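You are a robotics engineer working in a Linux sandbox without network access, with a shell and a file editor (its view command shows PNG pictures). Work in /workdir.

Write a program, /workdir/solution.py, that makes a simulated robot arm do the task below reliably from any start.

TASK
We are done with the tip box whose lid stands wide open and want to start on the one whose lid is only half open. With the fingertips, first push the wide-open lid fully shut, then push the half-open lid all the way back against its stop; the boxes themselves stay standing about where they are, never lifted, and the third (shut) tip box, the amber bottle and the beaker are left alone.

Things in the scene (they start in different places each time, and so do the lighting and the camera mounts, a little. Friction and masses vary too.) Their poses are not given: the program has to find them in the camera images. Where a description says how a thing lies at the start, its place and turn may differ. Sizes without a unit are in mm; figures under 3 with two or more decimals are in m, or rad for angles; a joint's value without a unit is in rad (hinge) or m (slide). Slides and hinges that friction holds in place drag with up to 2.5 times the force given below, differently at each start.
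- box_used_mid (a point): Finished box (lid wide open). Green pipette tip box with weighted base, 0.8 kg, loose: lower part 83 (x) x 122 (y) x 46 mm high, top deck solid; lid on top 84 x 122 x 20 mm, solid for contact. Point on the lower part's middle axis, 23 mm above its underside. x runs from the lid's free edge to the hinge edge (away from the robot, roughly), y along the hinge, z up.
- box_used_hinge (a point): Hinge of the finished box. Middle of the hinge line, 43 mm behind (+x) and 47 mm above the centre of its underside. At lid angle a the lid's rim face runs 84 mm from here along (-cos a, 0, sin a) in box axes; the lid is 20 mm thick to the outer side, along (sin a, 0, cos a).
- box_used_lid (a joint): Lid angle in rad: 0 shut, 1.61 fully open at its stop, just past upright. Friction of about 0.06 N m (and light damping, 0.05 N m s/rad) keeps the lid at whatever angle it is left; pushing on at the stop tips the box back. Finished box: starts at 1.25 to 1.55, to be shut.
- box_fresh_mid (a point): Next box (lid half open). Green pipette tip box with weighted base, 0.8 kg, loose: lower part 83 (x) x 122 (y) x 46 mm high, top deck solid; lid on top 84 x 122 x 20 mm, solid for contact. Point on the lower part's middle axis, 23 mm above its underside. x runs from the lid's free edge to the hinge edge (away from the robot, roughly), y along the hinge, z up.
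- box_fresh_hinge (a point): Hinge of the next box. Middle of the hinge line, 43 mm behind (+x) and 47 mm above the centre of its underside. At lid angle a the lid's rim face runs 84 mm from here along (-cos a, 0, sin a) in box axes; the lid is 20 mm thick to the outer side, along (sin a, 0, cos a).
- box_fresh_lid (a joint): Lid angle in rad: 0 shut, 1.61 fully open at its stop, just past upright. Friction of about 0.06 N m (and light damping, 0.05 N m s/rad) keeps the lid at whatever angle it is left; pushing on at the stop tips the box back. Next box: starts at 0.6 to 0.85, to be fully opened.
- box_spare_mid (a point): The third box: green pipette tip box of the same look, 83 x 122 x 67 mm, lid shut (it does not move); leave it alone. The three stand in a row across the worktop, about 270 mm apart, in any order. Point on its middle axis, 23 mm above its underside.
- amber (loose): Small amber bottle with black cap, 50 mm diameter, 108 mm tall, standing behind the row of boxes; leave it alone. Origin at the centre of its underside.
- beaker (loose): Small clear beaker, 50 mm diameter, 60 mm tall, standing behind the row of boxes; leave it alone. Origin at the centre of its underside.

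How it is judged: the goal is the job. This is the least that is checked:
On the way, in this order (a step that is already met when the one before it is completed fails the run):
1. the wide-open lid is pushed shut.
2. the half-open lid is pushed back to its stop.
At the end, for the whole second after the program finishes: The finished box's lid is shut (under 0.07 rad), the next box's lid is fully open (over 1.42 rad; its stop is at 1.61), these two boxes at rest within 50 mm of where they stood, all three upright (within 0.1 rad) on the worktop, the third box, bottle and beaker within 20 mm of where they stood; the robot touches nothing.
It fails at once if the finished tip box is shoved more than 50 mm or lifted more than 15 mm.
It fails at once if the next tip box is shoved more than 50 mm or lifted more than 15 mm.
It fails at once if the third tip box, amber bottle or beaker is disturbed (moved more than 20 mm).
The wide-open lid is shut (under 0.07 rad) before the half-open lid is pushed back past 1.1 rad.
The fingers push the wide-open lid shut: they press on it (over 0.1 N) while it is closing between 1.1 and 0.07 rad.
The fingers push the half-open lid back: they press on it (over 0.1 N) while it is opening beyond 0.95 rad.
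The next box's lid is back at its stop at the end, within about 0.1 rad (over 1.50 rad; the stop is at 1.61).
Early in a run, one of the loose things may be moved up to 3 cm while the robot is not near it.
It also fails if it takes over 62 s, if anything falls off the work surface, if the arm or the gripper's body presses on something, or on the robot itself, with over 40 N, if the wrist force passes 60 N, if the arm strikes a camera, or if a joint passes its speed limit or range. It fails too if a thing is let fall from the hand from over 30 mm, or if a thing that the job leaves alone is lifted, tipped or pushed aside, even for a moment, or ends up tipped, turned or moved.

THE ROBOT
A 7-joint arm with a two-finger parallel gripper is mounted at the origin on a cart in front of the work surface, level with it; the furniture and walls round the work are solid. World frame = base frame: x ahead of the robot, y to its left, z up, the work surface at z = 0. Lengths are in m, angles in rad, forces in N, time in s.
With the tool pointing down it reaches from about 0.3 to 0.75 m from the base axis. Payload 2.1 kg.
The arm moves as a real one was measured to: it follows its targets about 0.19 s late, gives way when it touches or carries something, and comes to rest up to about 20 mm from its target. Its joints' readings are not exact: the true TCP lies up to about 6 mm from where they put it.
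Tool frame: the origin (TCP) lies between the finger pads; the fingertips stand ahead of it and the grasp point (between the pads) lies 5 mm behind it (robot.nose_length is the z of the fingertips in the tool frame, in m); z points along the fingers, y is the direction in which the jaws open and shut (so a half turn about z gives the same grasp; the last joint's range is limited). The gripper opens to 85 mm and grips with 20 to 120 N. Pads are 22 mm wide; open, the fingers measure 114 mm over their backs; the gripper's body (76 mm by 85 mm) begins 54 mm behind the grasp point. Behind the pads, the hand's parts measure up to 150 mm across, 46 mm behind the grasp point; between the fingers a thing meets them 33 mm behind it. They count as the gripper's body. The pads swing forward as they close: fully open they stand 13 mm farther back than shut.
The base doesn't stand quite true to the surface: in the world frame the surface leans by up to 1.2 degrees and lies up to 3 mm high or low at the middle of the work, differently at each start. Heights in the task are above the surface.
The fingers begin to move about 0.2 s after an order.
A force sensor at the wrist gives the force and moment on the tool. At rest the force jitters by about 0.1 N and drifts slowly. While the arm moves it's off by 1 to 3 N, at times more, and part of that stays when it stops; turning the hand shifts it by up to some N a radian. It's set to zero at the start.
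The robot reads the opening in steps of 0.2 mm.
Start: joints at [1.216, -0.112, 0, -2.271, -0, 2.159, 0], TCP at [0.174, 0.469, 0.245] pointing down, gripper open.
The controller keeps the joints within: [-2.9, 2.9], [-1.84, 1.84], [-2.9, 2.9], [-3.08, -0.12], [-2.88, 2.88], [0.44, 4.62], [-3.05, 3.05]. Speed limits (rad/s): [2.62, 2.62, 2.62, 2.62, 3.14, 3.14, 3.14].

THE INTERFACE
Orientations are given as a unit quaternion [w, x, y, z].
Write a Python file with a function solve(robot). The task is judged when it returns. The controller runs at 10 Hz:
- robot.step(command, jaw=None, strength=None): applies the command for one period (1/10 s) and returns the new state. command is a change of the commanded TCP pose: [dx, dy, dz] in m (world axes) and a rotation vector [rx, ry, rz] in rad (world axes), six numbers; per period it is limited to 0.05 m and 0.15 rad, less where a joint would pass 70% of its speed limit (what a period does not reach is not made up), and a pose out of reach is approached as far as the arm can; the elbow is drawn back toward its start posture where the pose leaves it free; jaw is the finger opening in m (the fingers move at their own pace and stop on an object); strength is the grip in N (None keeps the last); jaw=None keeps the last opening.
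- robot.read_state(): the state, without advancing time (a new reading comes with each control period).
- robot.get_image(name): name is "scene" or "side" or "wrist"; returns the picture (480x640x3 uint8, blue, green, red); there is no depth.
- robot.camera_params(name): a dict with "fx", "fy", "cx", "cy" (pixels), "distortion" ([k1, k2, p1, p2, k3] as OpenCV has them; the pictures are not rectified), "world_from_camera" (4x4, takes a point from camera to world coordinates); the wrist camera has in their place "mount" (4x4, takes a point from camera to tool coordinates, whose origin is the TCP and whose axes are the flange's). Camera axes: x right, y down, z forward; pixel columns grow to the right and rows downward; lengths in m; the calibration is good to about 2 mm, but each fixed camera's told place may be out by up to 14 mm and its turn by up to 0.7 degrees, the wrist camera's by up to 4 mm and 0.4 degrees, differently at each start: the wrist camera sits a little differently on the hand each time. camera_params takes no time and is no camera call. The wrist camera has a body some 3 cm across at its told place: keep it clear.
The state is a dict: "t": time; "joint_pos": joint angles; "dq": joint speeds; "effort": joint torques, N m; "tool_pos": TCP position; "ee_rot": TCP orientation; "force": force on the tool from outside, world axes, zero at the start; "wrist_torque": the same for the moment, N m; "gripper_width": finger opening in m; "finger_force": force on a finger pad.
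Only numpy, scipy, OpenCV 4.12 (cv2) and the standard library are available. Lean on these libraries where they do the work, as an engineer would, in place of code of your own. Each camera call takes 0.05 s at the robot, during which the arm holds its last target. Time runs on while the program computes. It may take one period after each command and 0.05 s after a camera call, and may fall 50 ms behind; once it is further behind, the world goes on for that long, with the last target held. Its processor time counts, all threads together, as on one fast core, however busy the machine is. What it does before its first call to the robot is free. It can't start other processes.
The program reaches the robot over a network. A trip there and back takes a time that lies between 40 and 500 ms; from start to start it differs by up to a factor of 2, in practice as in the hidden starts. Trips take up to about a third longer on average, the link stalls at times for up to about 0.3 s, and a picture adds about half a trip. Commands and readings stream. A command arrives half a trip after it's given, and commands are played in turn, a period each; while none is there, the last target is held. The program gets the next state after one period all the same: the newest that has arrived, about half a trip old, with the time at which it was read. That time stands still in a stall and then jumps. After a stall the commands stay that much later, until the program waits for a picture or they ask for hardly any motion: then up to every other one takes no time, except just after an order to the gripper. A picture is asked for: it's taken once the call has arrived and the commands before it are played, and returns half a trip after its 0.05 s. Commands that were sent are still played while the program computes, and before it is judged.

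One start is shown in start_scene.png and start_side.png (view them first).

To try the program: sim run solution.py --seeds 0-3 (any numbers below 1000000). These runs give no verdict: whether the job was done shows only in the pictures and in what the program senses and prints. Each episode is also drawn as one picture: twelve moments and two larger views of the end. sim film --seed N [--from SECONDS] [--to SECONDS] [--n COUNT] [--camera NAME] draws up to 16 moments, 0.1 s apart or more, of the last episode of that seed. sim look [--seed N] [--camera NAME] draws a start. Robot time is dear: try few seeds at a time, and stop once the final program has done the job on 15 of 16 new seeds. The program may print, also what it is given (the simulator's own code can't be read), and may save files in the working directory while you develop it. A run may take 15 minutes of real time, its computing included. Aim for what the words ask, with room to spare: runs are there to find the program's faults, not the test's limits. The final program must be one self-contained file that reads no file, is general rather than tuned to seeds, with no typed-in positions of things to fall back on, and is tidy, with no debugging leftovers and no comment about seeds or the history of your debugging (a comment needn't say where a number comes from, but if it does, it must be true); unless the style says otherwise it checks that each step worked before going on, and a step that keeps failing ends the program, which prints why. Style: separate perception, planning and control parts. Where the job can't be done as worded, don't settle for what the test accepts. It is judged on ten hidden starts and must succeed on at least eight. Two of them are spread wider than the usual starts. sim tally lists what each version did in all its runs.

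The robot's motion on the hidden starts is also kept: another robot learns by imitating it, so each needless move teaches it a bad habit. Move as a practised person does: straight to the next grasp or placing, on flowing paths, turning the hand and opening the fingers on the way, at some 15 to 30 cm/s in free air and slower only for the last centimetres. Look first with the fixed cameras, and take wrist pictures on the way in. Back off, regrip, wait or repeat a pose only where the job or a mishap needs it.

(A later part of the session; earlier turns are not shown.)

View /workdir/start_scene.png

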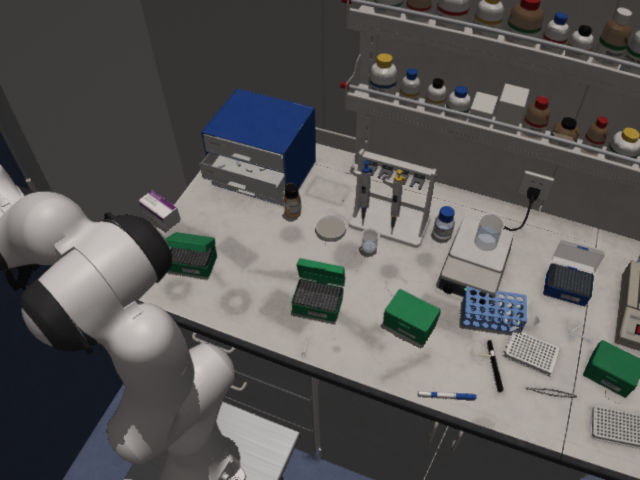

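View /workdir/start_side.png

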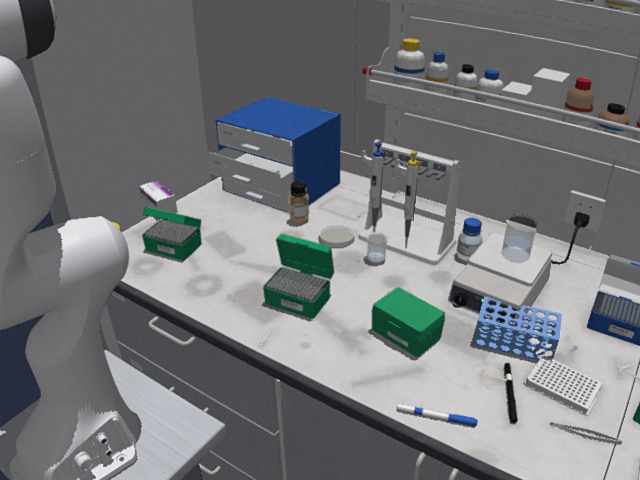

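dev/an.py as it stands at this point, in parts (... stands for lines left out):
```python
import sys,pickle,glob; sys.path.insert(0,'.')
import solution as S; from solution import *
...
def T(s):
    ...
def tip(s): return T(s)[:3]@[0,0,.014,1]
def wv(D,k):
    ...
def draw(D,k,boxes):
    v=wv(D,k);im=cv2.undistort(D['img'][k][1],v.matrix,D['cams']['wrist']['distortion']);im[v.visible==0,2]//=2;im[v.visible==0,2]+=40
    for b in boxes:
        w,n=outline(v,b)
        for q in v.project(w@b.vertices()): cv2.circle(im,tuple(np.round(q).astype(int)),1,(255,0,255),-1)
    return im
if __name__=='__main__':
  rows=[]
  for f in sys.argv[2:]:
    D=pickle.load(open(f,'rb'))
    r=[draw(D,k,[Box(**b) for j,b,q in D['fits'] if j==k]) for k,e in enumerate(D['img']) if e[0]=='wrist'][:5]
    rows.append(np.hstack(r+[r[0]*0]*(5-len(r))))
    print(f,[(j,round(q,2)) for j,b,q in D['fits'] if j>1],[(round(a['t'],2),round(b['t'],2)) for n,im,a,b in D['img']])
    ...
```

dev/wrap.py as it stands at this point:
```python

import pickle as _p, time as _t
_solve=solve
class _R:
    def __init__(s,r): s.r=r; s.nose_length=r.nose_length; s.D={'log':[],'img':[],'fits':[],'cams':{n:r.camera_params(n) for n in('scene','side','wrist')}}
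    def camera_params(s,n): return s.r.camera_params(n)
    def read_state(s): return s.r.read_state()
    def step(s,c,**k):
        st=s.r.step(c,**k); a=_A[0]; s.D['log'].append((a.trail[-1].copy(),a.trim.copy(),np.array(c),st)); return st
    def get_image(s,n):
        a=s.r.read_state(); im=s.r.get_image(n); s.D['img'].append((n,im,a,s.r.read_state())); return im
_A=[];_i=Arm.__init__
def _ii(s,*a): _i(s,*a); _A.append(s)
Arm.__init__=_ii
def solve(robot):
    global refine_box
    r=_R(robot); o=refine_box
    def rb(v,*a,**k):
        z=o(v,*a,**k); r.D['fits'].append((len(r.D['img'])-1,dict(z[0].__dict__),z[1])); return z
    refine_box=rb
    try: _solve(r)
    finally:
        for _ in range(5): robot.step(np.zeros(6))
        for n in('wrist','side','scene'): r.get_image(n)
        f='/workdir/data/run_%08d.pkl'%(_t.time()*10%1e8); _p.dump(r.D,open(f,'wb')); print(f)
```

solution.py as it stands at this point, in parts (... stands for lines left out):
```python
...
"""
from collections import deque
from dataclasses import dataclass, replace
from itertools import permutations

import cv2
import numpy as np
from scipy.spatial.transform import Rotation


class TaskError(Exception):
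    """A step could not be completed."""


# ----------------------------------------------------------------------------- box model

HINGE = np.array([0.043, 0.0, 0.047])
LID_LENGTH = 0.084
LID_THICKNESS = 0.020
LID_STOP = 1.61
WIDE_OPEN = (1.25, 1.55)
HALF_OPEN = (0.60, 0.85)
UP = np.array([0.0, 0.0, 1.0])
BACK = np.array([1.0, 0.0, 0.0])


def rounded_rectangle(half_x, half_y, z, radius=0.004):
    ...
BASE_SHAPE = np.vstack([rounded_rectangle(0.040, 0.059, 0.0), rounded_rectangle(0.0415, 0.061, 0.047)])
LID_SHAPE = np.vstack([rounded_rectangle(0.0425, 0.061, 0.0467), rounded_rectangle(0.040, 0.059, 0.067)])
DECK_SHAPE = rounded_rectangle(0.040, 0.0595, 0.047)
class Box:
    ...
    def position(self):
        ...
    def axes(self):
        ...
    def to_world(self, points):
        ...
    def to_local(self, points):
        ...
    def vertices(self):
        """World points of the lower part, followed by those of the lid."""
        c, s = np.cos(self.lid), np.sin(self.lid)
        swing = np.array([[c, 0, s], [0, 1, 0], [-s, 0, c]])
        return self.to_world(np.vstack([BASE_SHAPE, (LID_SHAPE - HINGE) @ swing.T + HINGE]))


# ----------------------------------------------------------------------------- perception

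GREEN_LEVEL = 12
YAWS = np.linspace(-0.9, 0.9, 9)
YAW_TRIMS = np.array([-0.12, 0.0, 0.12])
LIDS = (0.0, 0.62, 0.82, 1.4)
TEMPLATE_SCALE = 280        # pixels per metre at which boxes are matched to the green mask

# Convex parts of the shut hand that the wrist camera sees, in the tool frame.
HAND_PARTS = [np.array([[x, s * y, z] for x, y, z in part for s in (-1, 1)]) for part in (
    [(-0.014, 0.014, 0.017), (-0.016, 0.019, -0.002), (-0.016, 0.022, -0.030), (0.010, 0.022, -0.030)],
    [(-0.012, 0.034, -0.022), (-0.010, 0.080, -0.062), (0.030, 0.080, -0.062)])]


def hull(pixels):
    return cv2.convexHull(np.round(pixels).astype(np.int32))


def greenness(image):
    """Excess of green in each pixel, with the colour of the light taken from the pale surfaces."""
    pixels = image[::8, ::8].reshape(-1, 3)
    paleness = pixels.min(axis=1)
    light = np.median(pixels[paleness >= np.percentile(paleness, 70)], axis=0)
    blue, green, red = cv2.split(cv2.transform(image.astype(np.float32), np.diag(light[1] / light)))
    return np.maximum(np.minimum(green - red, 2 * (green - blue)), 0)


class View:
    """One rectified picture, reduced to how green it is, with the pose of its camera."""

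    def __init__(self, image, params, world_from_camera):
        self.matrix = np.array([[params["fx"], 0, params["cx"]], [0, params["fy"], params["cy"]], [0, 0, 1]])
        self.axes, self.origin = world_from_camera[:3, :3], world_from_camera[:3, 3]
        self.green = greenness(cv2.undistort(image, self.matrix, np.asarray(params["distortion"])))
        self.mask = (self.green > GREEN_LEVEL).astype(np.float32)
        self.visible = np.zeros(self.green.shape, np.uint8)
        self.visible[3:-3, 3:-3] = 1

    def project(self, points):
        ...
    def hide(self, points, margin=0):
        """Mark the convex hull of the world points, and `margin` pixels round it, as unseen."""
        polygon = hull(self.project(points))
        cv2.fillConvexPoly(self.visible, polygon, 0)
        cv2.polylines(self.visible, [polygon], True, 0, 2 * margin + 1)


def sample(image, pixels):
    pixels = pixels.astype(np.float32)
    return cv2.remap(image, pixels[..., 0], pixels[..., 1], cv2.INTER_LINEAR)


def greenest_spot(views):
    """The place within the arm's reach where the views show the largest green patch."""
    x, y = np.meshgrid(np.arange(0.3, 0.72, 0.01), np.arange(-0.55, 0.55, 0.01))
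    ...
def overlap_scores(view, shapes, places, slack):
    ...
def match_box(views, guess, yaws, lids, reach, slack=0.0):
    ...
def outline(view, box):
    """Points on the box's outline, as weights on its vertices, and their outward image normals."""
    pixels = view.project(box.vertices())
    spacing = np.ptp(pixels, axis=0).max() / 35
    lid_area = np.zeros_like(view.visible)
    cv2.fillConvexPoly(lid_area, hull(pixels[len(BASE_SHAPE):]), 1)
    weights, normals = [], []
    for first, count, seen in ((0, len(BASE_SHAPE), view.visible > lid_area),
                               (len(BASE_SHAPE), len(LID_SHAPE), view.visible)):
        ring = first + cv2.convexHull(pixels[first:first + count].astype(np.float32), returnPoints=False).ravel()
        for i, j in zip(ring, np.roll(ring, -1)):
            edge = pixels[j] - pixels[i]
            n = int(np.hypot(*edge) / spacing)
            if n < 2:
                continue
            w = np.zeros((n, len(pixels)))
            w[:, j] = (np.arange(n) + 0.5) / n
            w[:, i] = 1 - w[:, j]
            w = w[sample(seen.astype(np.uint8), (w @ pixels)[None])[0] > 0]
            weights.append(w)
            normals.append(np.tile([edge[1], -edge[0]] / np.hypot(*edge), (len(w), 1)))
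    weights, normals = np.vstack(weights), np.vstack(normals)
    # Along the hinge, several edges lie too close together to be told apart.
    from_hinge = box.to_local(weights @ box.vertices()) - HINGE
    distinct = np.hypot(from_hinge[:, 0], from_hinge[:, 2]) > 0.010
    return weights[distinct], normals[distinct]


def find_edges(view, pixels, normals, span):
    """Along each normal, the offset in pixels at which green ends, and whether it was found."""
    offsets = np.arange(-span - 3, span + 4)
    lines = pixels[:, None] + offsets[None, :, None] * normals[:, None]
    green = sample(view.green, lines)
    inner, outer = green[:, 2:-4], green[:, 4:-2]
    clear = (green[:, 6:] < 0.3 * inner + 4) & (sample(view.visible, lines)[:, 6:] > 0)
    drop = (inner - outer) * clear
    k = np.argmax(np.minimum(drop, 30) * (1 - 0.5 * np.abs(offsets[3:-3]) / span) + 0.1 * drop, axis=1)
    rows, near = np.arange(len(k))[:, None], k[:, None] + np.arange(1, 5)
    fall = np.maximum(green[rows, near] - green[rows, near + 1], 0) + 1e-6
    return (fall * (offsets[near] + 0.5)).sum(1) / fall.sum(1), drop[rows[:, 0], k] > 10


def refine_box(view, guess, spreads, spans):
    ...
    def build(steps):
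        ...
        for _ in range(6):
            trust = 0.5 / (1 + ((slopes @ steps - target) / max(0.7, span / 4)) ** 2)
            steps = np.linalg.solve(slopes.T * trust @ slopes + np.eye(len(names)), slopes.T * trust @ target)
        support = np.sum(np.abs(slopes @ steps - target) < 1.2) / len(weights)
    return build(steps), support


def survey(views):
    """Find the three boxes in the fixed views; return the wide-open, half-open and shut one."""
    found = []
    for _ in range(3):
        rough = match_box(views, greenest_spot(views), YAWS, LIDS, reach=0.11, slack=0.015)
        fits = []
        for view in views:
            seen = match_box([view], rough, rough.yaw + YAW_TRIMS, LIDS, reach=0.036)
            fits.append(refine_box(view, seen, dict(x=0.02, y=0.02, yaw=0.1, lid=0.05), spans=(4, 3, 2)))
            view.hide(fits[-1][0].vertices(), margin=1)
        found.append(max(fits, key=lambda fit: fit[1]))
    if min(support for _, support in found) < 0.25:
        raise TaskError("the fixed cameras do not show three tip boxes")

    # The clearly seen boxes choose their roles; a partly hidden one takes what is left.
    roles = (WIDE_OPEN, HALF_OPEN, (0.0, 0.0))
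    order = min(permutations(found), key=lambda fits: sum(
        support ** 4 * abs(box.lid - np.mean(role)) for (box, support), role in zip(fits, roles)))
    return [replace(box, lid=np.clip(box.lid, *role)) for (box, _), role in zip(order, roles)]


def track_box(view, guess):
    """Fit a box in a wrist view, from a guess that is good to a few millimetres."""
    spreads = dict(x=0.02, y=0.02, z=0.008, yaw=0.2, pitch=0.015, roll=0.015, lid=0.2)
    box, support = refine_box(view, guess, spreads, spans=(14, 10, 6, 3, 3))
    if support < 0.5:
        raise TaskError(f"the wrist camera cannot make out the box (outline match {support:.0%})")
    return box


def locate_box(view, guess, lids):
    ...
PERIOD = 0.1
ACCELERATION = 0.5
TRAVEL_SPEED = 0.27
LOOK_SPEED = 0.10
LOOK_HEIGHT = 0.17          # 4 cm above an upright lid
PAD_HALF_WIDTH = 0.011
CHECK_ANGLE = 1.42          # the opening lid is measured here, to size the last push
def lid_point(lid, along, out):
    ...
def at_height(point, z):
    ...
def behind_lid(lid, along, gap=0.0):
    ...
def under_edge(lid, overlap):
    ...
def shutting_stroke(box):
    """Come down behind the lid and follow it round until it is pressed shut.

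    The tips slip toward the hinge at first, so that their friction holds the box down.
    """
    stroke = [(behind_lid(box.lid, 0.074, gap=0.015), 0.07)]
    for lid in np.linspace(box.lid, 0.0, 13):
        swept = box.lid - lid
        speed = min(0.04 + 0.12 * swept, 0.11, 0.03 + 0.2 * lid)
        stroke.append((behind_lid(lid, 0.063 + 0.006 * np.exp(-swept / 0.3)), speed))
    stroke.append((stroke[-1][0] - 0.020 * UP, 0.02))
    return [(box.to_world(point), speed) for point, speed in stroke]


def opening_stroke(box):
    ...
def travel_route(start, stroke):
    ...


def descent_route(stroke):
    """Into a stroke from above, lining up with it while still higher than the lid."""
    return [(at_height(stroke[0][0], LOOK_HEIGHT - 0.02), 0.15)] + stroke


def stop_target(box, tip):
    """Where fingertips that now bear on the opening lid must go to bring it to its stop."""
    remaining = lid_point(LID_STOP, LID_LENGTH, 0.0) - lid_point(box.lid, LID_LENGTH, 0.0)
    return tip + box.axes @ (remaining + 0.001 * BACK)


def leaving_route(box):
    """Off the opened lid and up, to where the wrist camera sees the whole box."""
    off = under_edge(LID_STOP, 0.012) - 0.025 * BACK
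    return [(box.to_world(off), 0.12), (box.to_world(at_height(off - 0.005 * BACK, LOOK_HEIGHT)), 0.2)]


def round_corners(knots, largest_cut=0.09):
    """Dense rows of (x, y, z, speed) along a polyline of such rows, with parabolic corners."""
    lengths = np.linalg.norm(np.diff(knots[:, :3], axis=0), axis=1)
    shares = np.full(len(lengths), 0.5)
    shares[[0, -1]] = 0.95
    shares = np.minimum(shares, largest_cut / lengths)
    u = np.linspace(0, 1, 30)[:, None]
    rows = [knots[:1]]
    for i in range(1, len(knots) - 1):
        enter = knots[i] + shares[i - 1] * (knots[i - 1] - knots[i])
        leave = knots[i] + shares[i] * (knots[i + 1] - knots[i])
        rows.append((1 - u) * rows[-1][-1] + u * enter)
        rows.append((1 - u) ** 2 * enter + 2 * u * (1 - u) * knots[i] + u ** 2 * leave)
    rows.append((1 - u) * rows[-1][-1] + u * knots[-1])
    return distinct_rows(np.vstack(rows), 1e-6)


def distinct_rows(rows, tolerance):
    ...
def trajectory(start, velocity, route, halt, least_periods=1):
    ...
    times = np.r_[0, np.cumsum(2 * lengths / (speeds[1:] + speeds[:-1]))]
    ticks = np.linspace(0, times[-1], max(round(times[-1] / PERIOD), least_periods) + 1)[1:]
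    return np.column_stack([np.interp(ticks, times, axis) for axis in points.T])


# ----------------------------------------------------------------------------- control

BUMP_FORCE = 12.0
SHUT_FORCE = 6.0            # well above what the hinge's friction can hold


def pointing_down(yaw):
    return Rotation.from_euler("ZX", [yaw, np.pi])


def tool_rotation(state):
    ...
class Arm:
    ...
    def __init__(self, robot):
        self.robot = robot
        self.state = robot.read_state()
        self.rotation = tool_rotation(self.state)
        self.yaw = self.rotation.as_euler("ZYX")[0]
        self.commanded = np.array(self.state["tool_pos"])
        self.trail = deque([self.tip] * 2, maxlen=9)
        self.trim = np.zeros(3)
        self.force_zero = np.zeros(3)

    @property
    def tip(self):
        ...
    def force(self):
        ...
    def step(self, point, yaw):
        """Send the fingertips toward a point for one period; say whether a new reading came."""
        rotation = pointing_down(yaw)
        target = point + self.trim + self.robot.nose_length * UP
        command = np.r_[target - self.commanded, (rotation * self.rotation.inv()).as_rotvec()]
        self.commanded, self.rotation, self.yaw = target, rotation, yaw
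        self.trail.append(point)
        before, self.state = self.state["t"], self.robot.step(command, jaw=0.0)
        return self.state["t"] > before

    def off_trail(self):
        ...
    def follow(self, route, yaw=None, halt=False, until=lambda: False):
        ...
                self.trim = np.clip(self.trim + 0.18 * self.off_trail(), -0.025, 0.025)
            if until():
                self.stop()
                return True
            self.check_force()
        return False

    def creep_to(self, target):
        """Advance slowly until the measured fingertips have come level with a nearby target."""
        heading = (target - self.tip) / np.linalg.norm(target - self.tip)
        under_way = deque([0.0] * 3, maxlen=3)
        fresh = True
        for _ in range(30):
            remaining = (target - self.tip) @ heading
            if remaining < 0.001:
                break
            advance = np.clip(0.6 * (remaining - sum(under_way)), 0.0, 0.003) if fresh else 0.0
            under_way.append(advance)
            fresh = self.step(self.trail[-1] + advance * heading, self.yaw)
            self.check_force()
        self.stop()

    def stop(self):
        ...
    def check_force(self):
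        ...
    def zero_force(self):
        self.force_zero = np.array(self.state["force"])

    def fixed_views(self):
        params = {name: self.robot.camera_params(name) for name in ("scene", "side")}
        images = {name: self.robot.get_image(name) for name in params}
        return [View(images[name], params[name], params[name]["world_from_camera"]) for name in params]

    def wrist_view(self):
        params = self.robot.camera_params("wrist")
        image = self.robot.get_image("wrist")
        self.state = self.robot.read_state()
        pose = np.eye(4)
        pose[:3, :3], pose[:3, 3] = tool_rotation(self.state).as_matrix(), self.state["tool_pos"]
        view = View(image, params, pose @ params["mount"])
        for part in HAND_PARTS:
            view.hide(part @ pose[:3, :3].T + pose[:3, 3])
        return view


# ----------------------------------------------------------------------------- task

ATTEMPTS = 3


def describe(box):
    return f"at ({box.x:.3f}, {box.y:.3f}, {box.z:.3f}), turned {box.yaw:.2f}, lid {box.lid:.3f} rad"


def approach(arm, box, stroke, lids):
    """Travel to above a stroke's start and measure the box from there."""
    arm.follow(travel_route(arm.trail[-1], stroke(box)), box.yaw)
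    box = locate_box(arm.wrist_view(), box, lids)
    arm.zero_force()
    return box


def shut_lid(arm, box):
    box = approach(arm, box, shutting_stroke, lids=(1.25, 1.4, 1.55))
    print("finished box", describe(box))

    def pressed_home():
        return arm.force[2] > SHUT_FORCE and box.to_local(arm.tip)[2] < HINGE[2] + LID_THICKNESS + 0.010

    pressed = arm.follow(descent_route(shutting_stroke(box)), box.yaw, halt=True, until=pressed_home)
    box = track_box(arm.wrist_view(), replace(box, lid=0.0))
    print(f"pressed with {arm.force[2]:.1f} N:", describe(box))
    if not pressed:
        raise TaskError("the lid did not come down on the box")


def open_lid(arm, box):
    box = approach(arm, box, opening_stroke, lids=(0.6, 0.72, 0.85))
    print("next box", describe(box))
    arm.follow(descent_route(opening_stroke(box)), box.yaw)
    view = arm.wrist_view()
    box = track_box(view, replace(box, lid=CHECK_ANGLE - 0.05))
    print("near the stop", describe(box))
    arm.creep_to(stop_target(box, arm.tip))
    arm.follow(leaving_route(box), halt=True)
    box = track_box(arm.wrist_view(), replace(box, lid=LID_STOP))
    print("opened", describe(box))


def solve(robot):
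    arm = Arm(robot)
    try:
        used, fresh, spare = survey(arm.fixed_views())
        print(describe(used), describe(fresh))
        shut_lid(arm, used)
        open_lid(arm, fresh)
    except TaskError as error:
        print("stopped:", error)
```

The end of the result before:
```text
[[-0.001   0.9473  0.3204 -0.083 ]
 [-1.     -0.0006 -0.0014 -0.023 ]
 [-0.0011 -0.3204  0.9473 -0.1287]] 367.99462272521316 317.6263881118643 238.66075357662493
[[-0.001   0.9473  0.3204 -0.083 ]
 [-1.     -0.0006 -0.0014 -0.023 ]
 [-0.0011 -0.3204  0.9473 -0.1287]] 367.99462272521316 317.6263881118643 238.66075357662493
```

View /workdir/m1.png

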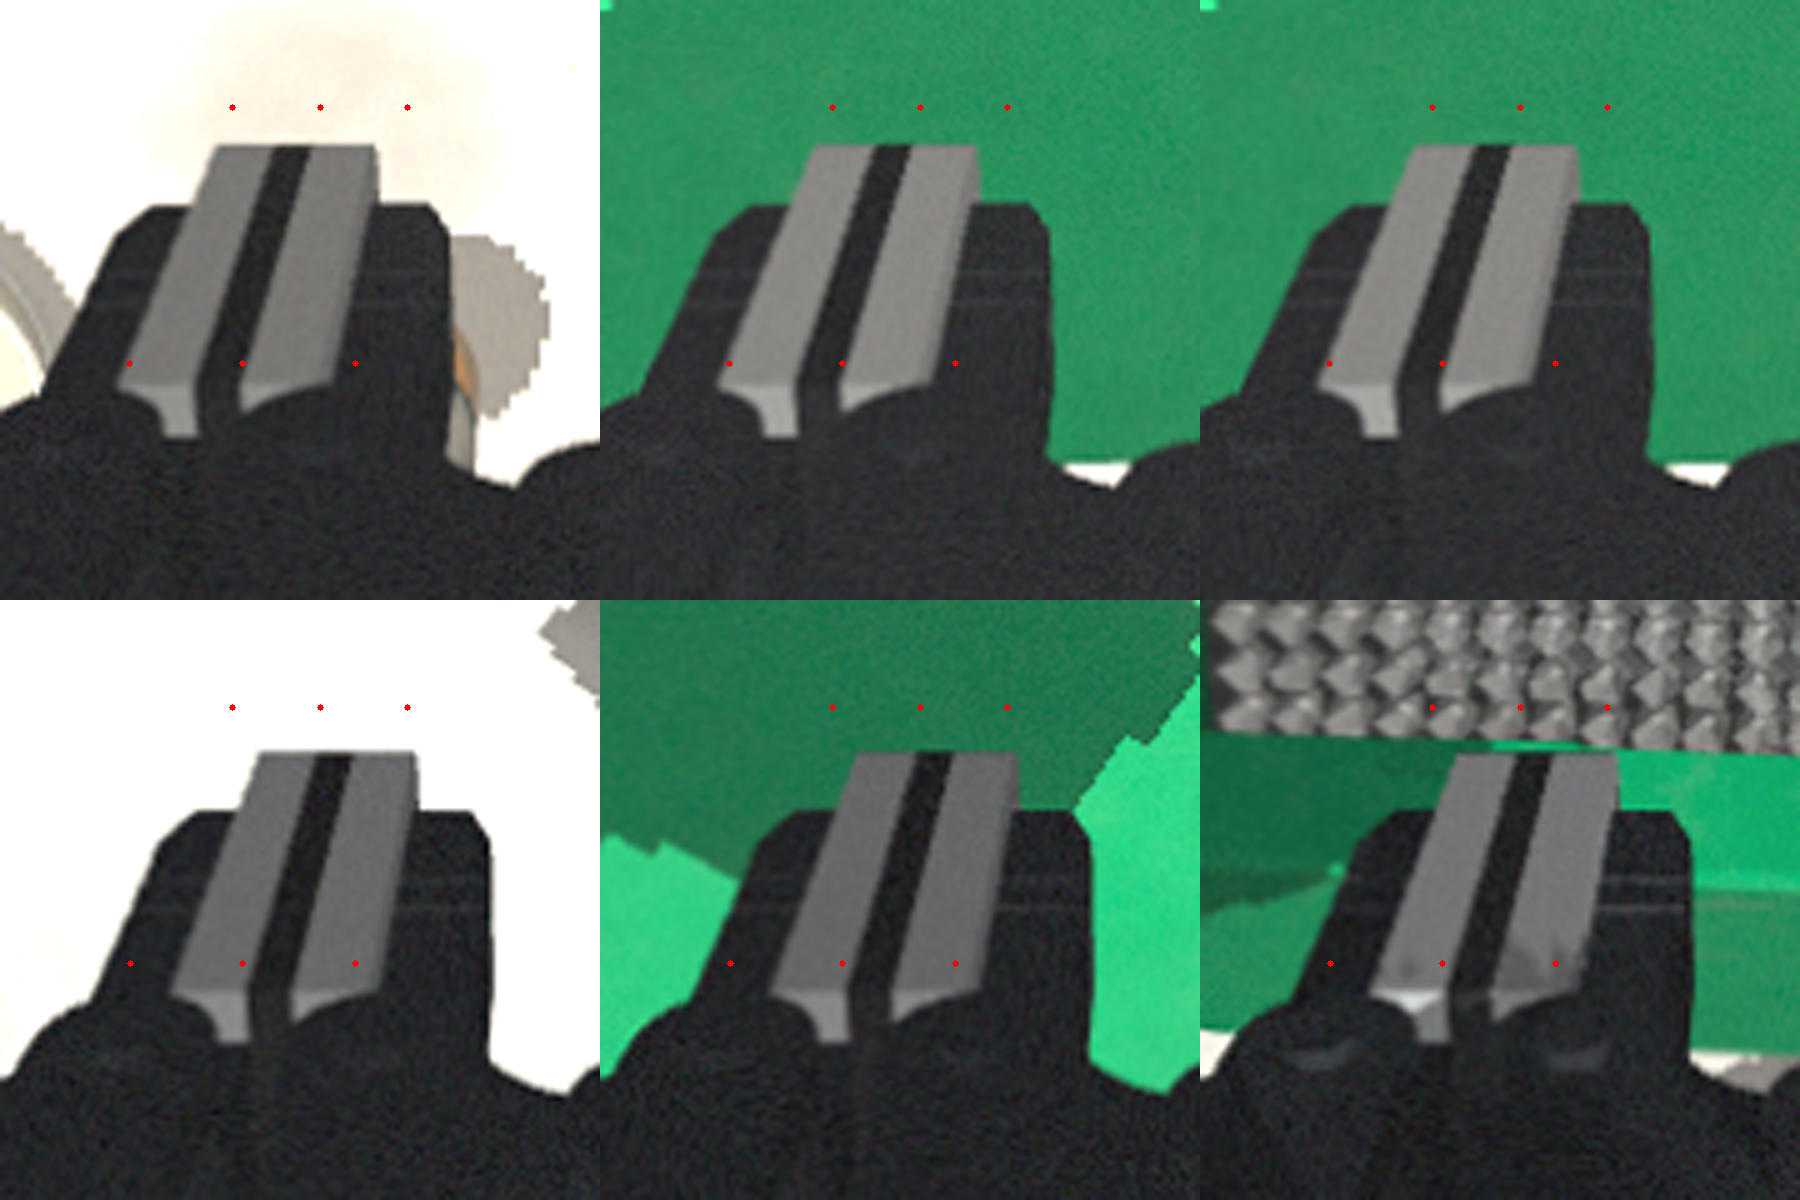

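```bash
cd /workdir; python3 - <<'E'
s=open('solution.py').read()
def sub(a,b,new):
    global s
    i=s.index(a);j=s.index(b,i);s=s[:i]+new+s[j:]
s=s.replace("import Rotation\n","import Rotation, Slerp\n")
sub("# Convex parts of the shut","def hull",'''# Generous bounds of the shut hand's grey pads and black links, in the tool frame.
PAD_BOUNDS = np.array([[x, s * y, z] for s in (-1, 1) for x, y, z in (
    (-0.014, 0.013, 0.017), (-0.014, 0.013, -0.030), (0.010, 0.013, -0.030))])
LINK_BOUNDS = np.array([[x, s * y, z] for s in (-1, 1) for x, y, z in (
    (-0.016, 0.020, 0.010), (-0.012, 0.080, -0.060), (0.030, 0.080, -0.060))])


''')
sub("def greenness","class View",'''def white_balance(image):
    """The picture with its pale surfaces made neutral, and their brightness."""
    pixels = image[::8, ::8].reshape(-1, 3)
    paleness = pixels.min(axis=1)
    light = np.median(pixels[paleness >= np.percentile(paleness, 70)], axis=0)
    return cv2.transform(image.astype(np.float32), np.diag(light[1] / light)), light[1]


''')
sub("        self.green = greenness","        self.visible = np.zeros",'''        image, white = white_balance(cv2.undistort(image, self.matrix, np.asarray(params["distortion"])))
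        blue, green, red = cv2.split(image)
        self.green = np.maximum(np.minimum(green - red, 2 * (green - blue)), 0)
        self.mask = (self.green > GREEN_LEVEL).astype(np.float32)
        self.dark = (green < 0.42 * white) & (self.green <= GREEN_LEVEL)
''')
s=s.replace('''

def sample(image''','''
    def hide_dark(self, points):
        """Mark the dark things within the convex hull of the world points as unseen."""
        area = cv2.fillConvexPoly(np.zeros_like(self.visible), hull(self.project(points)), 1)
        dark = cv2.morphologyEx(area * self.dark, cv2.MORPH_OPEN, np.ones((5, 5)))
        self.visible[cv2.dilate(dark, np.ones((5, 5))) > 0] = 0


def sample(image''',1)
sub("def track_box","# ------------",'''def fit_close_up(view, guesses):
    """The best outline fit in a wrist view, from guesses of which one is good to a few millimetres."""
    fits = [refine_box(view, guess, CLOSE_UP_SPREADS, spans=(12, 7, 4, 3)) for guess in guesses]
    box, support = max(fits, key=lambda fit: fit[1])
    if support < 0.7:
        raise TaskError(f"the wrist camera cannot make out the box (outline match {support:.0%})")
    return box


def locate_box(view, guess, lids):
    """Find a box in a wrist view, from a guess that may be some centimetres out."""
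    rough = match_box([view], guess, YAWS, [guess.lid], reach=0.07)
    return fit_close_up(view, [match_box([view], rough, rough.yaw + YAW_TRIMS, [lid], reach=0.03) for lid in lids])


def tip_on_lid(view, box, expected):
    """Where the view shows the near edge of the fingertips that rest on a shut lid, or None."""
    column, row = np.round(view.project(expected)).astype(int)
    finger = view.mask[row - 22:row + 30, column - 38:column + 38] == 0
    rows = np.flatnonzero(finger.sum(axis=1) > 20)
    if len(rows) == 0 or not 0 < rows[0] < 44:
        return None
    pixel = [column - 38 + np.flatnonzero(finger[rows[0] + 1]).mean(), row - 22.5 + rows[0], 1.0]
    eye = box.to_local(view.origin)
    ray = box.axes.T @ view.axes @ np.linalg.solve(view.matrix, pixel)
    return box.to_world(eye + ray * (LID_TOP - eye[2]) / ray[2])


''')
s=s.replace('''LID_STOP = 1.61
''','''LID_TOP = HINGE[2] + LID_THICKNESS
LID_STOP = 1.61
''').replace("HINGE[2] + LID_THICKNESS + 0.010","LID_TOP + 0.010")
s=s.replace('''LIDS = (0.0, 0.62, 0.82, 1.4)
''','''LIDS = (0.0, 0.62, 0.82, 1.4)
CLOSE_UP_SPREADS = dict(x=0.02, y=0.02, z=0.008, yaw=0.2, pitch=0.015, roll=0.015, lid=0.2)
''')
# outline: drop lid edges that lie over the green wall of a shut box
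s=s.replace('''    return (fall * (offsets[near] + 0.5)).sum(1) / fall.sum(1), drop[rows[:, 0], k] > 10''','''    return (fall * (offsets[near] + 0.5)).sum(1) / fall.sum(1), drop[rows[:, 0], k] > 10''')
sub("    lid_area = np.zeros_like","        ring = ",'''    base_area, lid_area = (cv2.fillConvexPoly(np.zeros_like(view.visible), hull(part), 1)
                           for part in np.split(pixels, [len(BASE_SHAPE)]))
    # A raised lid stands out against the grey deck; a shut one merges with the green wall below it.
    lid_seen = view.visible if box.lid > 0.3 else view.visible > cv2.erode(base_area, np.ones((5, 5)))
    weights, normals = [np.zeros((0, len(pixels)))], [np.zeros((0, 2))]
    for first, count, seen in ((0, len(BASE_SHAPE), view.visible > lid_area),
                               (len(BASE_SHAPE), len(LID_SHAPE), lid_seen)):
''')
s=s.replace("sample(seen.astype(np.uint8), ","sample(seen.view(np.uint8), ")
sub("    def wrist_view","# ------------",'''    def wrist_view(self):
        """A wrist picture, posed between the readings that came before and after it."""
        params = self.robot.camera_params("wrist")
        before, image, self.state = self.state, self.robot.get_image("wrist"), self.robot.read_state()
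        share = 1 - PICTURE_AGE / max(self.state["t"] - before["t"], PICTURE_AGE)
        rotation = Slerp([0, 1], Rotation.concatenate([tool_rotation(before), tool_rotation(self.state)]))(share)
        position = (1 - share) * before["tool_pos"] + share * self.state["tool_pos"]
        pose = np.eye(4)
        pose[:3, :3], pose[:3, 3] = rotation.as_matrix(), position + rotation.apply(self.camera_shift)
        view = View(image, params, pose @ params["mount"])
        view.hide(position + rotation.apply(PAD_BOUNDS))
        view.hide_dark(position + rotation.apply(LINK_BOUNDS))
        view.tip = position + rotation.apply([0, 0, self.robot.nose_length])
        return view

    def calibrate_camera(self, view, box):
        """Correct the wrist camera's place from a view of the fingertips resting on a shut lid."""
        rotation = tool_rotation(self.state)
        expected = view.tip - rotation.apply([PAD_HALF_WIDTH, 0, 0])
        seen = tip_on_lid(view, box, expected)
        if seen is not None and np.linalg.norm(expected - seen) < 0.010:
            self.camera_shift += rotation.inv().apply(expected - seen)
        print("shift", self.camera_shift, seen)


''')
s=s.replace('''        self.force_zero = np.zeros(3)
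''','''        self.force_zero = np.zeros(3)
        self.camera_shift = np.zeros(3)
''').replace('''BUMP_FORCE = 12.0
''','''PICTURE_AGE = 0.05          # how much older a picture is than the reading that returns with it
BUMP_FORCE = 12.0
''')
s=s.replace('''    box = track_box(arm.wrist_view(), replace(box, lid=0.0))
''','''    view = arm.wrist_view()
    box = fit_close_up(view, [replace(box, lid=0.0)])
    arm.calibrate_camera(view, box)
''').replace("track_box(view, replace(box, lid=CHECK_ANGLE - 0.05))","fit_close_up(view, [replace(box, lid=CHECK_ANGLE - 0.05)])").replace("track_box(arm.wrist_view(), replace(box, lid=LID_STOP))","fit_close_up(arm.wrist_view(), [replace(box, lid=LID_STOP)])").replace("stop_target(box, arm.tip)","stop_target(box, view.tip)")
s=s.replace("lids=(1.25, 1.4, 1.55)","lids=(1.27, 1.36, 1.45, 1.54)")
s=s.replace('''    print("near the stop", describe(box))
''','''    print("near the stop", describe(box), "tip says", np.arccos((HINGE[0]-box.to_local(view.tip)[0]-PAD_HALF_WIDTH)/LID_LENGTH))
''')
open('solution.py','w').write(s)
a=open('dev/an.py').read()
i=a.index("def wv");j=a.index("def draw")
a=a[:i]+'''class Fake:
    nose_length=.014
    def __init__(s,D,k): s.D=D;s.e=D['img'][k];s.i=2
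    def camera_params(s,n): return s.D['cams'][n]
    def read_state(s): return s.e[s.i]
    def get_image(s,n): s.i=3; return s.e[1]
def wv(D,k,shift=None):
    a=Arm(Fake(D,k))
    if shift is None: shift=D.get('shift',{}).get(k,np.zeros(3))
    a.camera_shift=np.array(shift,float);v=a.wrist_view();v.arm=a;return v
'''+a[j:]
a=a.replace("[Box(**b) for j,b,q in D['fits'] if j==k]","[Box(**b) for j,b,q in sorted(D['fits'],key=lambda f:-f[2]) if j==k][:1]").replace("round(q,2)","round(float(q),2)")
open('dev/an.py','w').write(a)
w=open('dev/wrap.py').read()
w=w.replace("a=s.r.read_state(); im=","s.D.setdefault('shift',{})[len(s.D['img'])]=_A[0].camera_shift.copy(); a=s.r.read_state(); im=")
open('dev/wrap.py','w').write(w)
E
cat > dev/t4.py <<'E'
import sys,time; sys.path.insert(0,'dev')
from an import *
cv2.setNumThreads(1);out=[]
for f,u,fr in(('data/run_92223818.pkl',Box(.521,.103,yaw=.03,lid=1.44),None),('data/run_92223866.pkl',Box(.518,.304,yaw=.6,lid=1.33),Box(.604,-.121,yaw=-.68,lid=.62))):
  D=pickle.load(open(f,'rb'))
  for age in(0.001,.1,.05):
    S.PICTURE_AGE=age;print(age);t=time.time()
    b=locate_box(wv(D,2),u,(1.27,1.36,1.45,1.54));print(describe(b),time.time()-t);r=[draw(D,2,[b])]
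    v=wv(D,3);b=fit_close_up(v,[replace(b,lid=0)]);print(describe(b));v.arm.calibrate_camera(v,b);r+=[draw(D,3,[b])]
    if fr:
        b=locate_box(wv(D,4),fr,(.6,.72,.85));print(describe(b));r+=[draw(D,4,[b])]
        for k,l in((5,1.37),(6,1.61),(7,1.61)):
            v=wv(D,k);b=fit_close_up(v,[replace(b,lid=l)]);print(describe(b),b.pitch,b.to_local(v.tip));r+=[draw(D,k,[b])]
  out+=r
cv2.imwrite('m1.png',np.vstack([np.hstack(out[:4]),np.hstack(out[4:8])]))
E
python3 dev/t4.py
```

View /workdir/m1.png

```text
0.001
at (0.522, 0.083, -0.009), turned 0.02, lid 1.501 rad 0.042272090911865234
at (0.516, 0.091, -0.002), turned 0.04, lid 0.002 rad
shift [-0.0043 -0.0026 -0.0013] [0.5234 0.0827 0.0654]
0.1
at (0.514, 0.092, -0.001), turned 0.04, lid 1.496 rad 0.03658556938171387
at (0.516, 0.091, -0.002), turned 0.04, lid 0.003 rad
shift [-0.0043 -0.0026 -0.0013] [0.5235 0.0828 0.0655]
0.05
at (0.518, 0.087, -0.005), turned 0.03, lid 1.499 rad 0.037950992584228516
at (0.516, 0.091, -0.002), turned 0.04, lid 0.002 rad
shift [-0.0043 -0.0026 -0.0013] [0.5234 0.0828 0.0654]
0.001
at (0.508, 0.270, -0.008), turned 0.58, lid 1.341 rad 0.03940534591674805
at (0.501, 0.274, -0.001), turned 0.59, lid -0.003 rad
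shift [-0.0059  0.0007 -0.0025] [0.4949 0.2649 0.0662]
at (0.592, -0.154, -0.013), turned -0.69, lid 0.622 rad
at (0.595, -0.145, -0.006), turned -0.68, lid 1.404 rad 0.005998768325528125 [ 0.0146 -0.0075  0.1058]
at (0.593, -0.144, 0.002), turned -0.66, lid 1.587 rad -0.0028246081124920983 [0.0226 0.0041 0.158 ]
at (0.594, -0.144, -0.007), turned -0.66, lid 1.605 rad -0.0022443497820726997 [0.0153 0.0008 0.1696]
0.1
at (0.496, 0.275, 0.001), turned 0.60, lid 1.338 rad 0.038321733474731445
at (0.501, 0.274, -0.001), turned 0.60, lid -0.004 rad
shift [-0.0059  0.0007 -0.0024] [0.4949 0.2649 0.0664]
at (0.595, -0.141, -0.007), turned -0.67, lid 0.617 rad
at (0.592, -0.142, -0.007), turned -0.68, lid 1.406 rad 0.004842579125466351 [ 0.0147 -0.0075  0.1057]
at (0.595, -0.145, -0.010), turned -0.66, lid 1.595 rad -0.0017504215684407852 [0.0234 0.0044 0.1578]
at (0.594, -0.144, -0.007), turned -0.66, lid 1.605 rad -0.0021495646017475165 [0.0152 0.0008 0.1697]
0.05
at (0.502, 0.273, -0.004), turned 0.59, lid 1.339 rad 0.03783226013183594
at (0.501, 0.274, -0.001), turned 0.59, lid -0.004 rad
shift [-0.0059  0.0007 -0.0024] [0.4949 0.2649 0.0663]
at (0.593, -0.147, -0.010), turned -0.68, lid 0.619 rad
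at (0.594, -0.143, -0.007), turned -0.68, lid 1.405 rad 0.0054398095889804385 [ 0.0146 -0.0075  0.1058]
at (0.594, -0.144, -0.004), turned -0.66, lid 1.594 rad -0.002408688053786234 [0.0232 0.0044 0.1578]
at (0.594, -0.144, -0.007), turned -0.66, lid 1.605 rad -0.002311353109848258 [0.0153 0.0008 0.1697]
```

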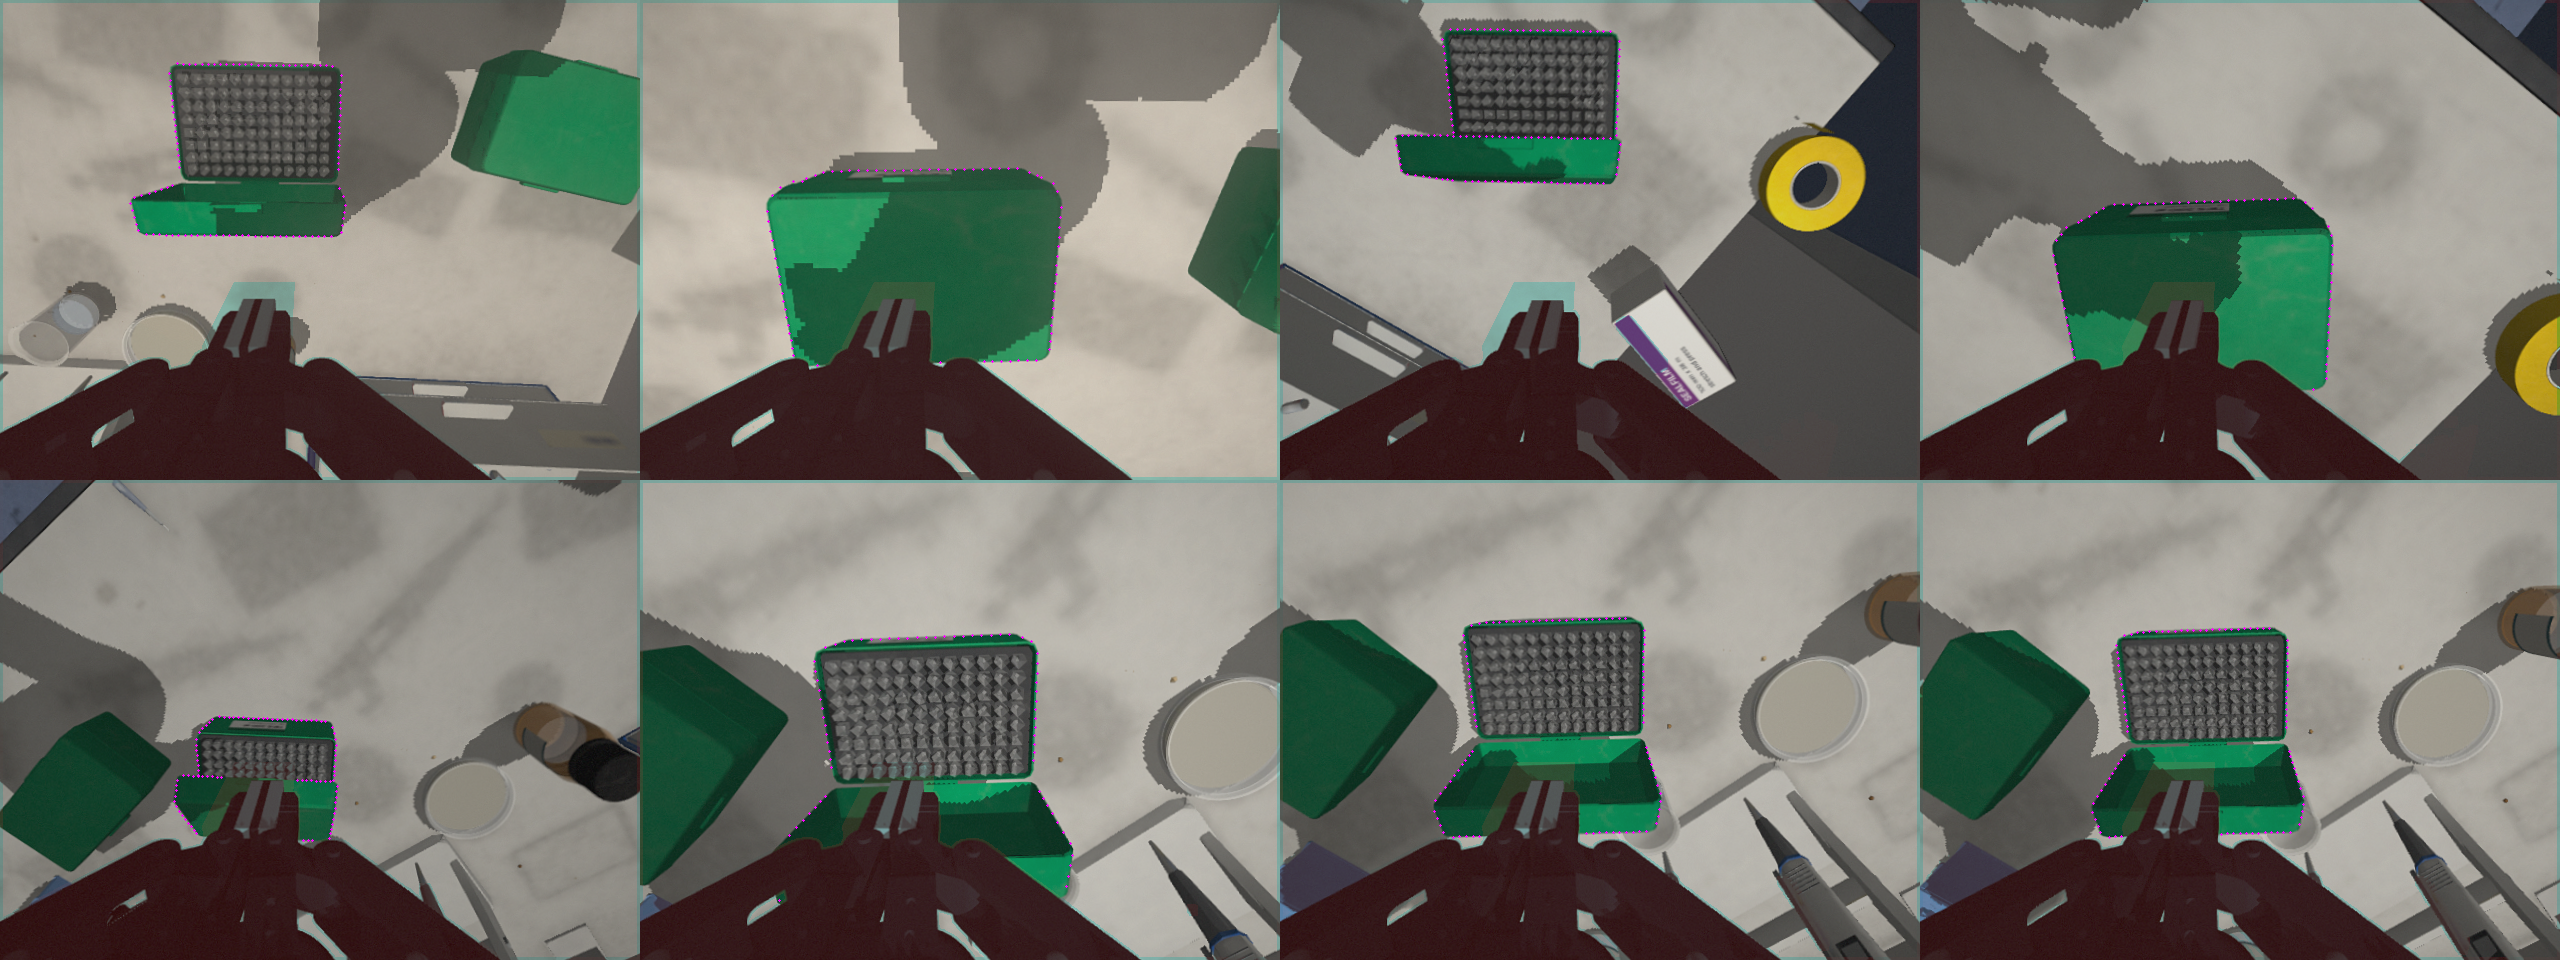

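```bash
cd /workdir; python3 - <<'E'
s=open('solution.py').read()
def sub(a,b,new):
    global s
    i=s.index(a);j=s.index(b,i) if b else len(s);s=s[:i]+new+s[j:]
s=s.replace("PICTURE_AGE = 0.05 ","PICTURE_AGE = 0.08 ")
s=s.replace('''        found.append(max(fits, key=lambda fit: fit[1]))
''','''        found.append(merge_fits(fits))
''').replace('''def survey(views):''','''def merge_fits(fits):
    """The best of one box's fits, placed midway between the views that see it clearly."""
    best, support = max(fits, key=lambda fit: fit[1])
    x, y = np.mean([(box.x, box.y) for box, own in fits if own >= min(support, 0.55)], axis=0)
    return replace(best, x=x, y=y), support


def survey(views):''')
s=s.replace("return the wide-open, half-open and shut one","return the wide-open and the half-open one").replace("in zip(order, roles)]\n","in zip(order, roles[:2])]\n")
s=s.replace("behind_lid(box.lid, 0.074, gap=0.015)","behind_lid(box.lid, 0.076, gap=0.014)").replace("0.063 + 0.006 * np.exp","0.064 + 0.007 * np.exp").replace("0.04 + 0.12 * swept, 0.11,","0.04 + 0.10 * swept, 0.09,")
sub("def stop_target","def round_corners",'''def stop_target(box):
    """Where the fingertips stand when the opening lid meets its stop."""
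    return box.to_world(under_edge(LID_STOP, 0.015))


def leaving_route(start, box):
    """Straight back off the opened lid, then up to where the wrist camera sees the whole box."""
    back = box.axes @ BACK
    return [(start - 0.018 * back, 0.12), (start - 0.035 * back, 0.15),
            (at_height(start - 0.040 * back, LOOK_HEIGHT), 0.2)]


''')
sub("    def creep_to","    def stop(",'''    def push_to(self, target, heading):
        """Push on slowly until something stops the tips near the target, or they are just past it."""
        sliding_force = -np.median(self.recent_forces, axis=0) @ heading
        under_way = deque([0.002] * 3, maxlen=3)
        fresh = True
        for _ in range(30):
            remaining = (target - self.tip) @ heading
            stopped = -self.force @ heading > sliding_force + STOP_FORCE
            print("  %.1f %.2f"%(remaining*1e3,-self.force @ heading-sliding_force),end=";")
            if remaining < (0.004 if stopped else -0.001):
                break
            advance = np.clip(0.5 * (remaining + 0.003 - sum(under_way)), 0.0, 0.003) if fresh else 0.0
            under_way.append(advance)
            fresh = self.step(self.trail[-1] + advance * heading, self.yaw)
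            self.check_force()
        self.stop()

''')
s=s.replace('''        return self.state["t"] > before
''','''        self.recent_forces.append(self.force)
        return self.state["t"] > before
''').replace('''        self.camera_shift = np.zeros(3)
''','''        self.recent_forces = deque(maxlen=5)
        self.camera_shift = np.zeros(3)
''').replace('''BUMP_FORCE = 12.0
''','''BUMP_FORCE = 12.0
STOP_FORCE = 0.9            # rise over the sliding force that tells the lid has met its stop
''')
sub("ATTEMPTS = 3",None,'''ATTEMPTS = 3
SHUT_BELOW = 0.05
OPEN_ABOVE = 1.55
ANY_LID = np.linspace(0.0, LID_STOP, 14)


class Job:
    """One box, with the latest that is known about it."""

    def __init__(self, arm, box, name):
        self.arm, self.box, self.name = arm, box, name

    def report(self, moment):
        box = self.box
        print(f"{self.arm.state['t']:5.1f} s  {self.name} {moment}: at ({box.x:.3f}, {box.y:.3f}, {box.z:.3f}), "
              f"turned {box.yaw:.2f}, lid {box.lid:.3f} rad")

    def approach(self, stroke, lids):
        """Travel to above a stroke's start and measure the box from there."""
        self.arm.follow(travel_route(self.arm.trail[-1], stroke(self.box)), self.box.yaw)
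        self.box = locate_box(self.arm.wrist_view(), self.box, lids)
        self.arm.zero_force()
        self.report("found")

    def measure(self, expected_lid):
        """Measure the box again after its lid has been pushed."""
        view = self.arm.wrist_view()
        self.box = fit_close_up(view, [replace(self.box, lid=expected_lid)])
        return view

    def shut(self, lids):
        self.approach(shutting_stroke, lids)

        def pressed_home():
            return self.arm.force[2] > SHUT_FORCE and self.box.to_local(self.arm.tip)[2] < LID_TOP + 0.010

        pressed = self.arm.follow(descent_route(shutting_stroke(self.box)), self.box.yaw,
                                  halt=True, until=pressed_home)
        view = self.measure(0.0)
        self.report("pressed")
        if self.box.lid > SHUT_BELOW:
            raise TaskError("the lid is not shut")
        if pressed:
            self.arm.calibrate_camera(view, self.box)

    def open(self, lids):
        self.approach(opening_stroke, lids)
        self.arm.follow(descent_route(opening_stroke(self.box)), self.box.yaw)
        view = self.measure(max(self.box.lid, CHECK_ANGLE - 0.04))
        self.report("near")
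        print("tip says", np.arccos((HINGE[0]-self.box.to_local(view.tip)[0]-PAD_HALF_WIDTH)/LID_LENGTH), self.box.to_local(view.tip))
        self.arm.push_to(stop_target(self.box), self.box.axes @ BACK)
        self.arm.follow(leaving_route(self.arm.trail[-1], self.box), halt=True)
        self.measure(LID_STOP)
        self.report("left")
        if self.box.lid < OPEN_ABOVE:
            raise TaskError("the lid is not at its stop")


def attempt(step, first_lids):
    """Run a step; after a mishap, run it again with the lid at whatever angle it was left."""
    for count in range(1, ATTEMPTS + 1):
        try:
            return step(first_lids if count == 1 else ANY_LID)
        except TaskError as error:
            if count == ATTEMPTS:
                raise
            print(f"trying again: {error}")


def solve(robot):
    arm = Arm(robot)
    try:
        used, fresh = survey(arm.fixed_views())
        print(used.position,used.yaw,used.lid,fresh.position,fresh.yaw,fresh.lid)
        attempt(Job(arm, used, "finished box").shut, np.linspace(*WIDE_OPEN, 4))
        attempt(Job(arm, fresh, "next box").open, np.linspace(*HALF_OPEN, 4))
        print("done")
    except TaskError as error:
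        print(f"giving up: {error}")
        arm.follow([(at_height(arm.trail[-1], LOOK_HEIGHT + 0.04), LOOK_SPEED)], halt=True)
''')
open('solution.py','w').write(s)
E
cat solution.py dev/wrap.py > dev/logged.py; sim run dev/logged.py --seeds 24,28,33,80
```

```text
seed 24: ran (14.48 s, 0.2 s of it while the program computed)
  peaks (forces smoothed over 0.04 s; joint_speed as a share of its limit): {'wrist_N': 9.06, 'joint_speed': 0.24}
  printed:
    [0.4667119  0.35327407 0.        ] -0.5581817879671874 1.25 [0.49095363 0.10388416 0.        ] 0.06557968434673571 0.7884772031497838
      2.9 s  finished box found: at (0.439, 0.350, -0.002), turned 0.04, lid 1.251 rad
      5.6 s  finished box pressed: at (0.441, 0.349, 0.001), turned 0.03, lid -0.011 rad
    shift [ 0.00064095 -0.00302745 -0.00307061] [0.41943957 0.34089154 0.06753403]
      7.5 s  next box found: at (0.496, 0.099, -0.002), turned 0.06, lid 0.791 rad
     10.0 s  next box near: at (0.495, 0.099, -0.001), turned 0.06, lid 1.345 rad
    tip says 1.3628109798662336 [0.01465492 0.00074515 0.11102004]
      17.7 -0.29;  14.7 -0.55;  13.0 -0.15;  11.5 -0.11;  9.4 0.07;  6.7 -0.22;  3.9 0.08;  1.4 0.22;  -0.2 0.13;  -0.8 0.33;  -1.0 0.31;  -1.2 0.78; 12.2 s  next box left: at (0.495, 0.098, -0.003), turned 0.06, lid 1.596 rad
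    done
    /workdir/data/run_92226030.pkl
seed 28: ran (14.72 s, 0.25 s of it while the program computed)
  peaks (forces smoothed over 0.04 s; joint_speed as a share of its limit): {'wrist_N': 14.34, 'joint_speed': 0.27}
  printed:
    [ 0.41346451 -0.08684247  0.        ] -0.4829686141357364 1.25 [ 0.5858142  -0.13021591  0.        ] 0.12042953203391978 0.8330095606976213
      3.5 s  finished box found: at (0.423, -0.099, -0.007), turned -0.46, lid 1.278 rad
      6.3 s  finished box pressed: at (0.425, -0.099, -0.004), turned -0.46, lid -0.002 rad
    shift [-0.00063779 -0.00143755 -0.00370561] [ 0.40966367 -0.09145952  0.06256054]
      7.8 s  next box found: at (0.594, -0.144, -0.002), turned 0.11, lid 0.841 rad
     10.3 s  next box near: at (0.596, -0.144, 0.000), turned 0.11, lid 1.301 rad
    tip says 1.3190355569575287 [ 0.01107479 -0.00044368  0.11037209]
      21.5 -0.54;  18.7 -0.25;  17.0 -0.22;  15.5 0.30;  13.3 -0.18;  10.5 -0.04;  7.5 -0.17;  4.4 -0.16;  1.6 0.29;  -0.2 -0.17;  -1.1 0.30; 12.4 s  next box left: at (0.596, -0.144, -0.002), turned 0.11, lid 1.601 rad
    done
    /workdir/data/run_92226023.pkl
seed 33: ran (14.63 s, 0.21 s of it while the program computed)
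  peaks (forces smoothed over 0.04 s; joint_speed as a share of its limit): {'wrist_N': 11.25, 'joint_speed': 0.25}
  printed:
    [0.42593483 0.07297628 0.        ] -0.36349284491863953 1.4507388432139596 [0.55789798 0.11985288 0.        ] -0.19100646866983545 0.8103733167183619
      3.0 s  finished box found: at (0.428, 0.081, -0.006), turned -0.37, lid 1.474 rad
      5.9 s  finished box pressed: at (0.428, 0.081, -0.003), turned -0.37, lid 0.012 rad
    shift [ 0.00095189  0.00020561 -0.00343601] [0.40796027 0.0869105  0.06387923]
      7.5 s  next box found: at (0.566, 0.126, -0.008), turned -0.20, lid 0.801 rad
     10.1 s  next box near: at (0.568, 0.128, -0.003), turned -0.21, lid 1.303 rad
    tip says 1.3300263719758987 [ 0.01197016 -0.00175445  0.10922476]
      20.3 -0.63;  17.4 -0.22;  15.8 -0.31;  14.3 -0.10;  12.1 -0.49;  9.3 -0.22;  6.3 -0.57;  3.4 -0.28;  1.0 -0.16;  -0.7 -0.10;  -0.9 0.84;  -0.8 0.90; 12.3 s  next box left: at (0.567, 0.128, -0.004), turned -0.21, lid 1.597 rad
    done
    /workdir/data/run_92226073.pkl
seed 80: ran (14.09 s, 0.2 s of it while the program computed)
  peaks (forces smoothed over 0.04 s; joint_speed as a share of its limit): {'wrist_N': 10.17, 'joint_speed': 0.34}
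  printed:
    [0.41755419 0.36015133 0.        ] -0.4875439922806349 1.25 [0.45583632 0.1200716  0.        ] 0.5331914033633488 0.7567485568215463
      2.8 s  finished box found: at (0.410, 0.350, -0.003), turned -0.25, lid 1.242 rad
      5.4 s  finished box pressed: at (0.411, 0.351, -0.001), turned -0.25, lid -0.013 rad
    shift [-0.00130606 -0.00291558 -0.00022817] [0.38850314 0.34803186 0.06544108]
      7.3 s  next box found: at (0.473, 0.114, -0.005), turned 0.51, lid 0.789 rad
      9.9 s  next box near: at (0.471, 0.113, -0.005), turned 0.51, lid 1.393 rad
    tip says 1.4128484256047944 [ 0.01878747 -0.00202483  0.11382678]
      13.5 0.47;  10.4 -0.25;  8.5 -0.16;  6.6 0.03;  4.4 -0.09;  2.2 -0.06;  0.5 0.02;  -0.4 0.87;  -0.3 0.72;  -0.4 0.96; 11.9 s  next box left: at (0.472, 0.112, -0.007), turned 0.52, lid 1.596 rad
    done
    /workdir/data/run_92226009.pkl
seed 24 drawn, picture: /workdir/pics/film_7_24.png
seed 28 drawn, picture: /workdir/pics/film_7_28.png
seed 33 drawn, picture: /workdir/pics/film_7_33.png
seed 80 drawn, picture: /workdir/pics/film_7_80.png
4 run
```

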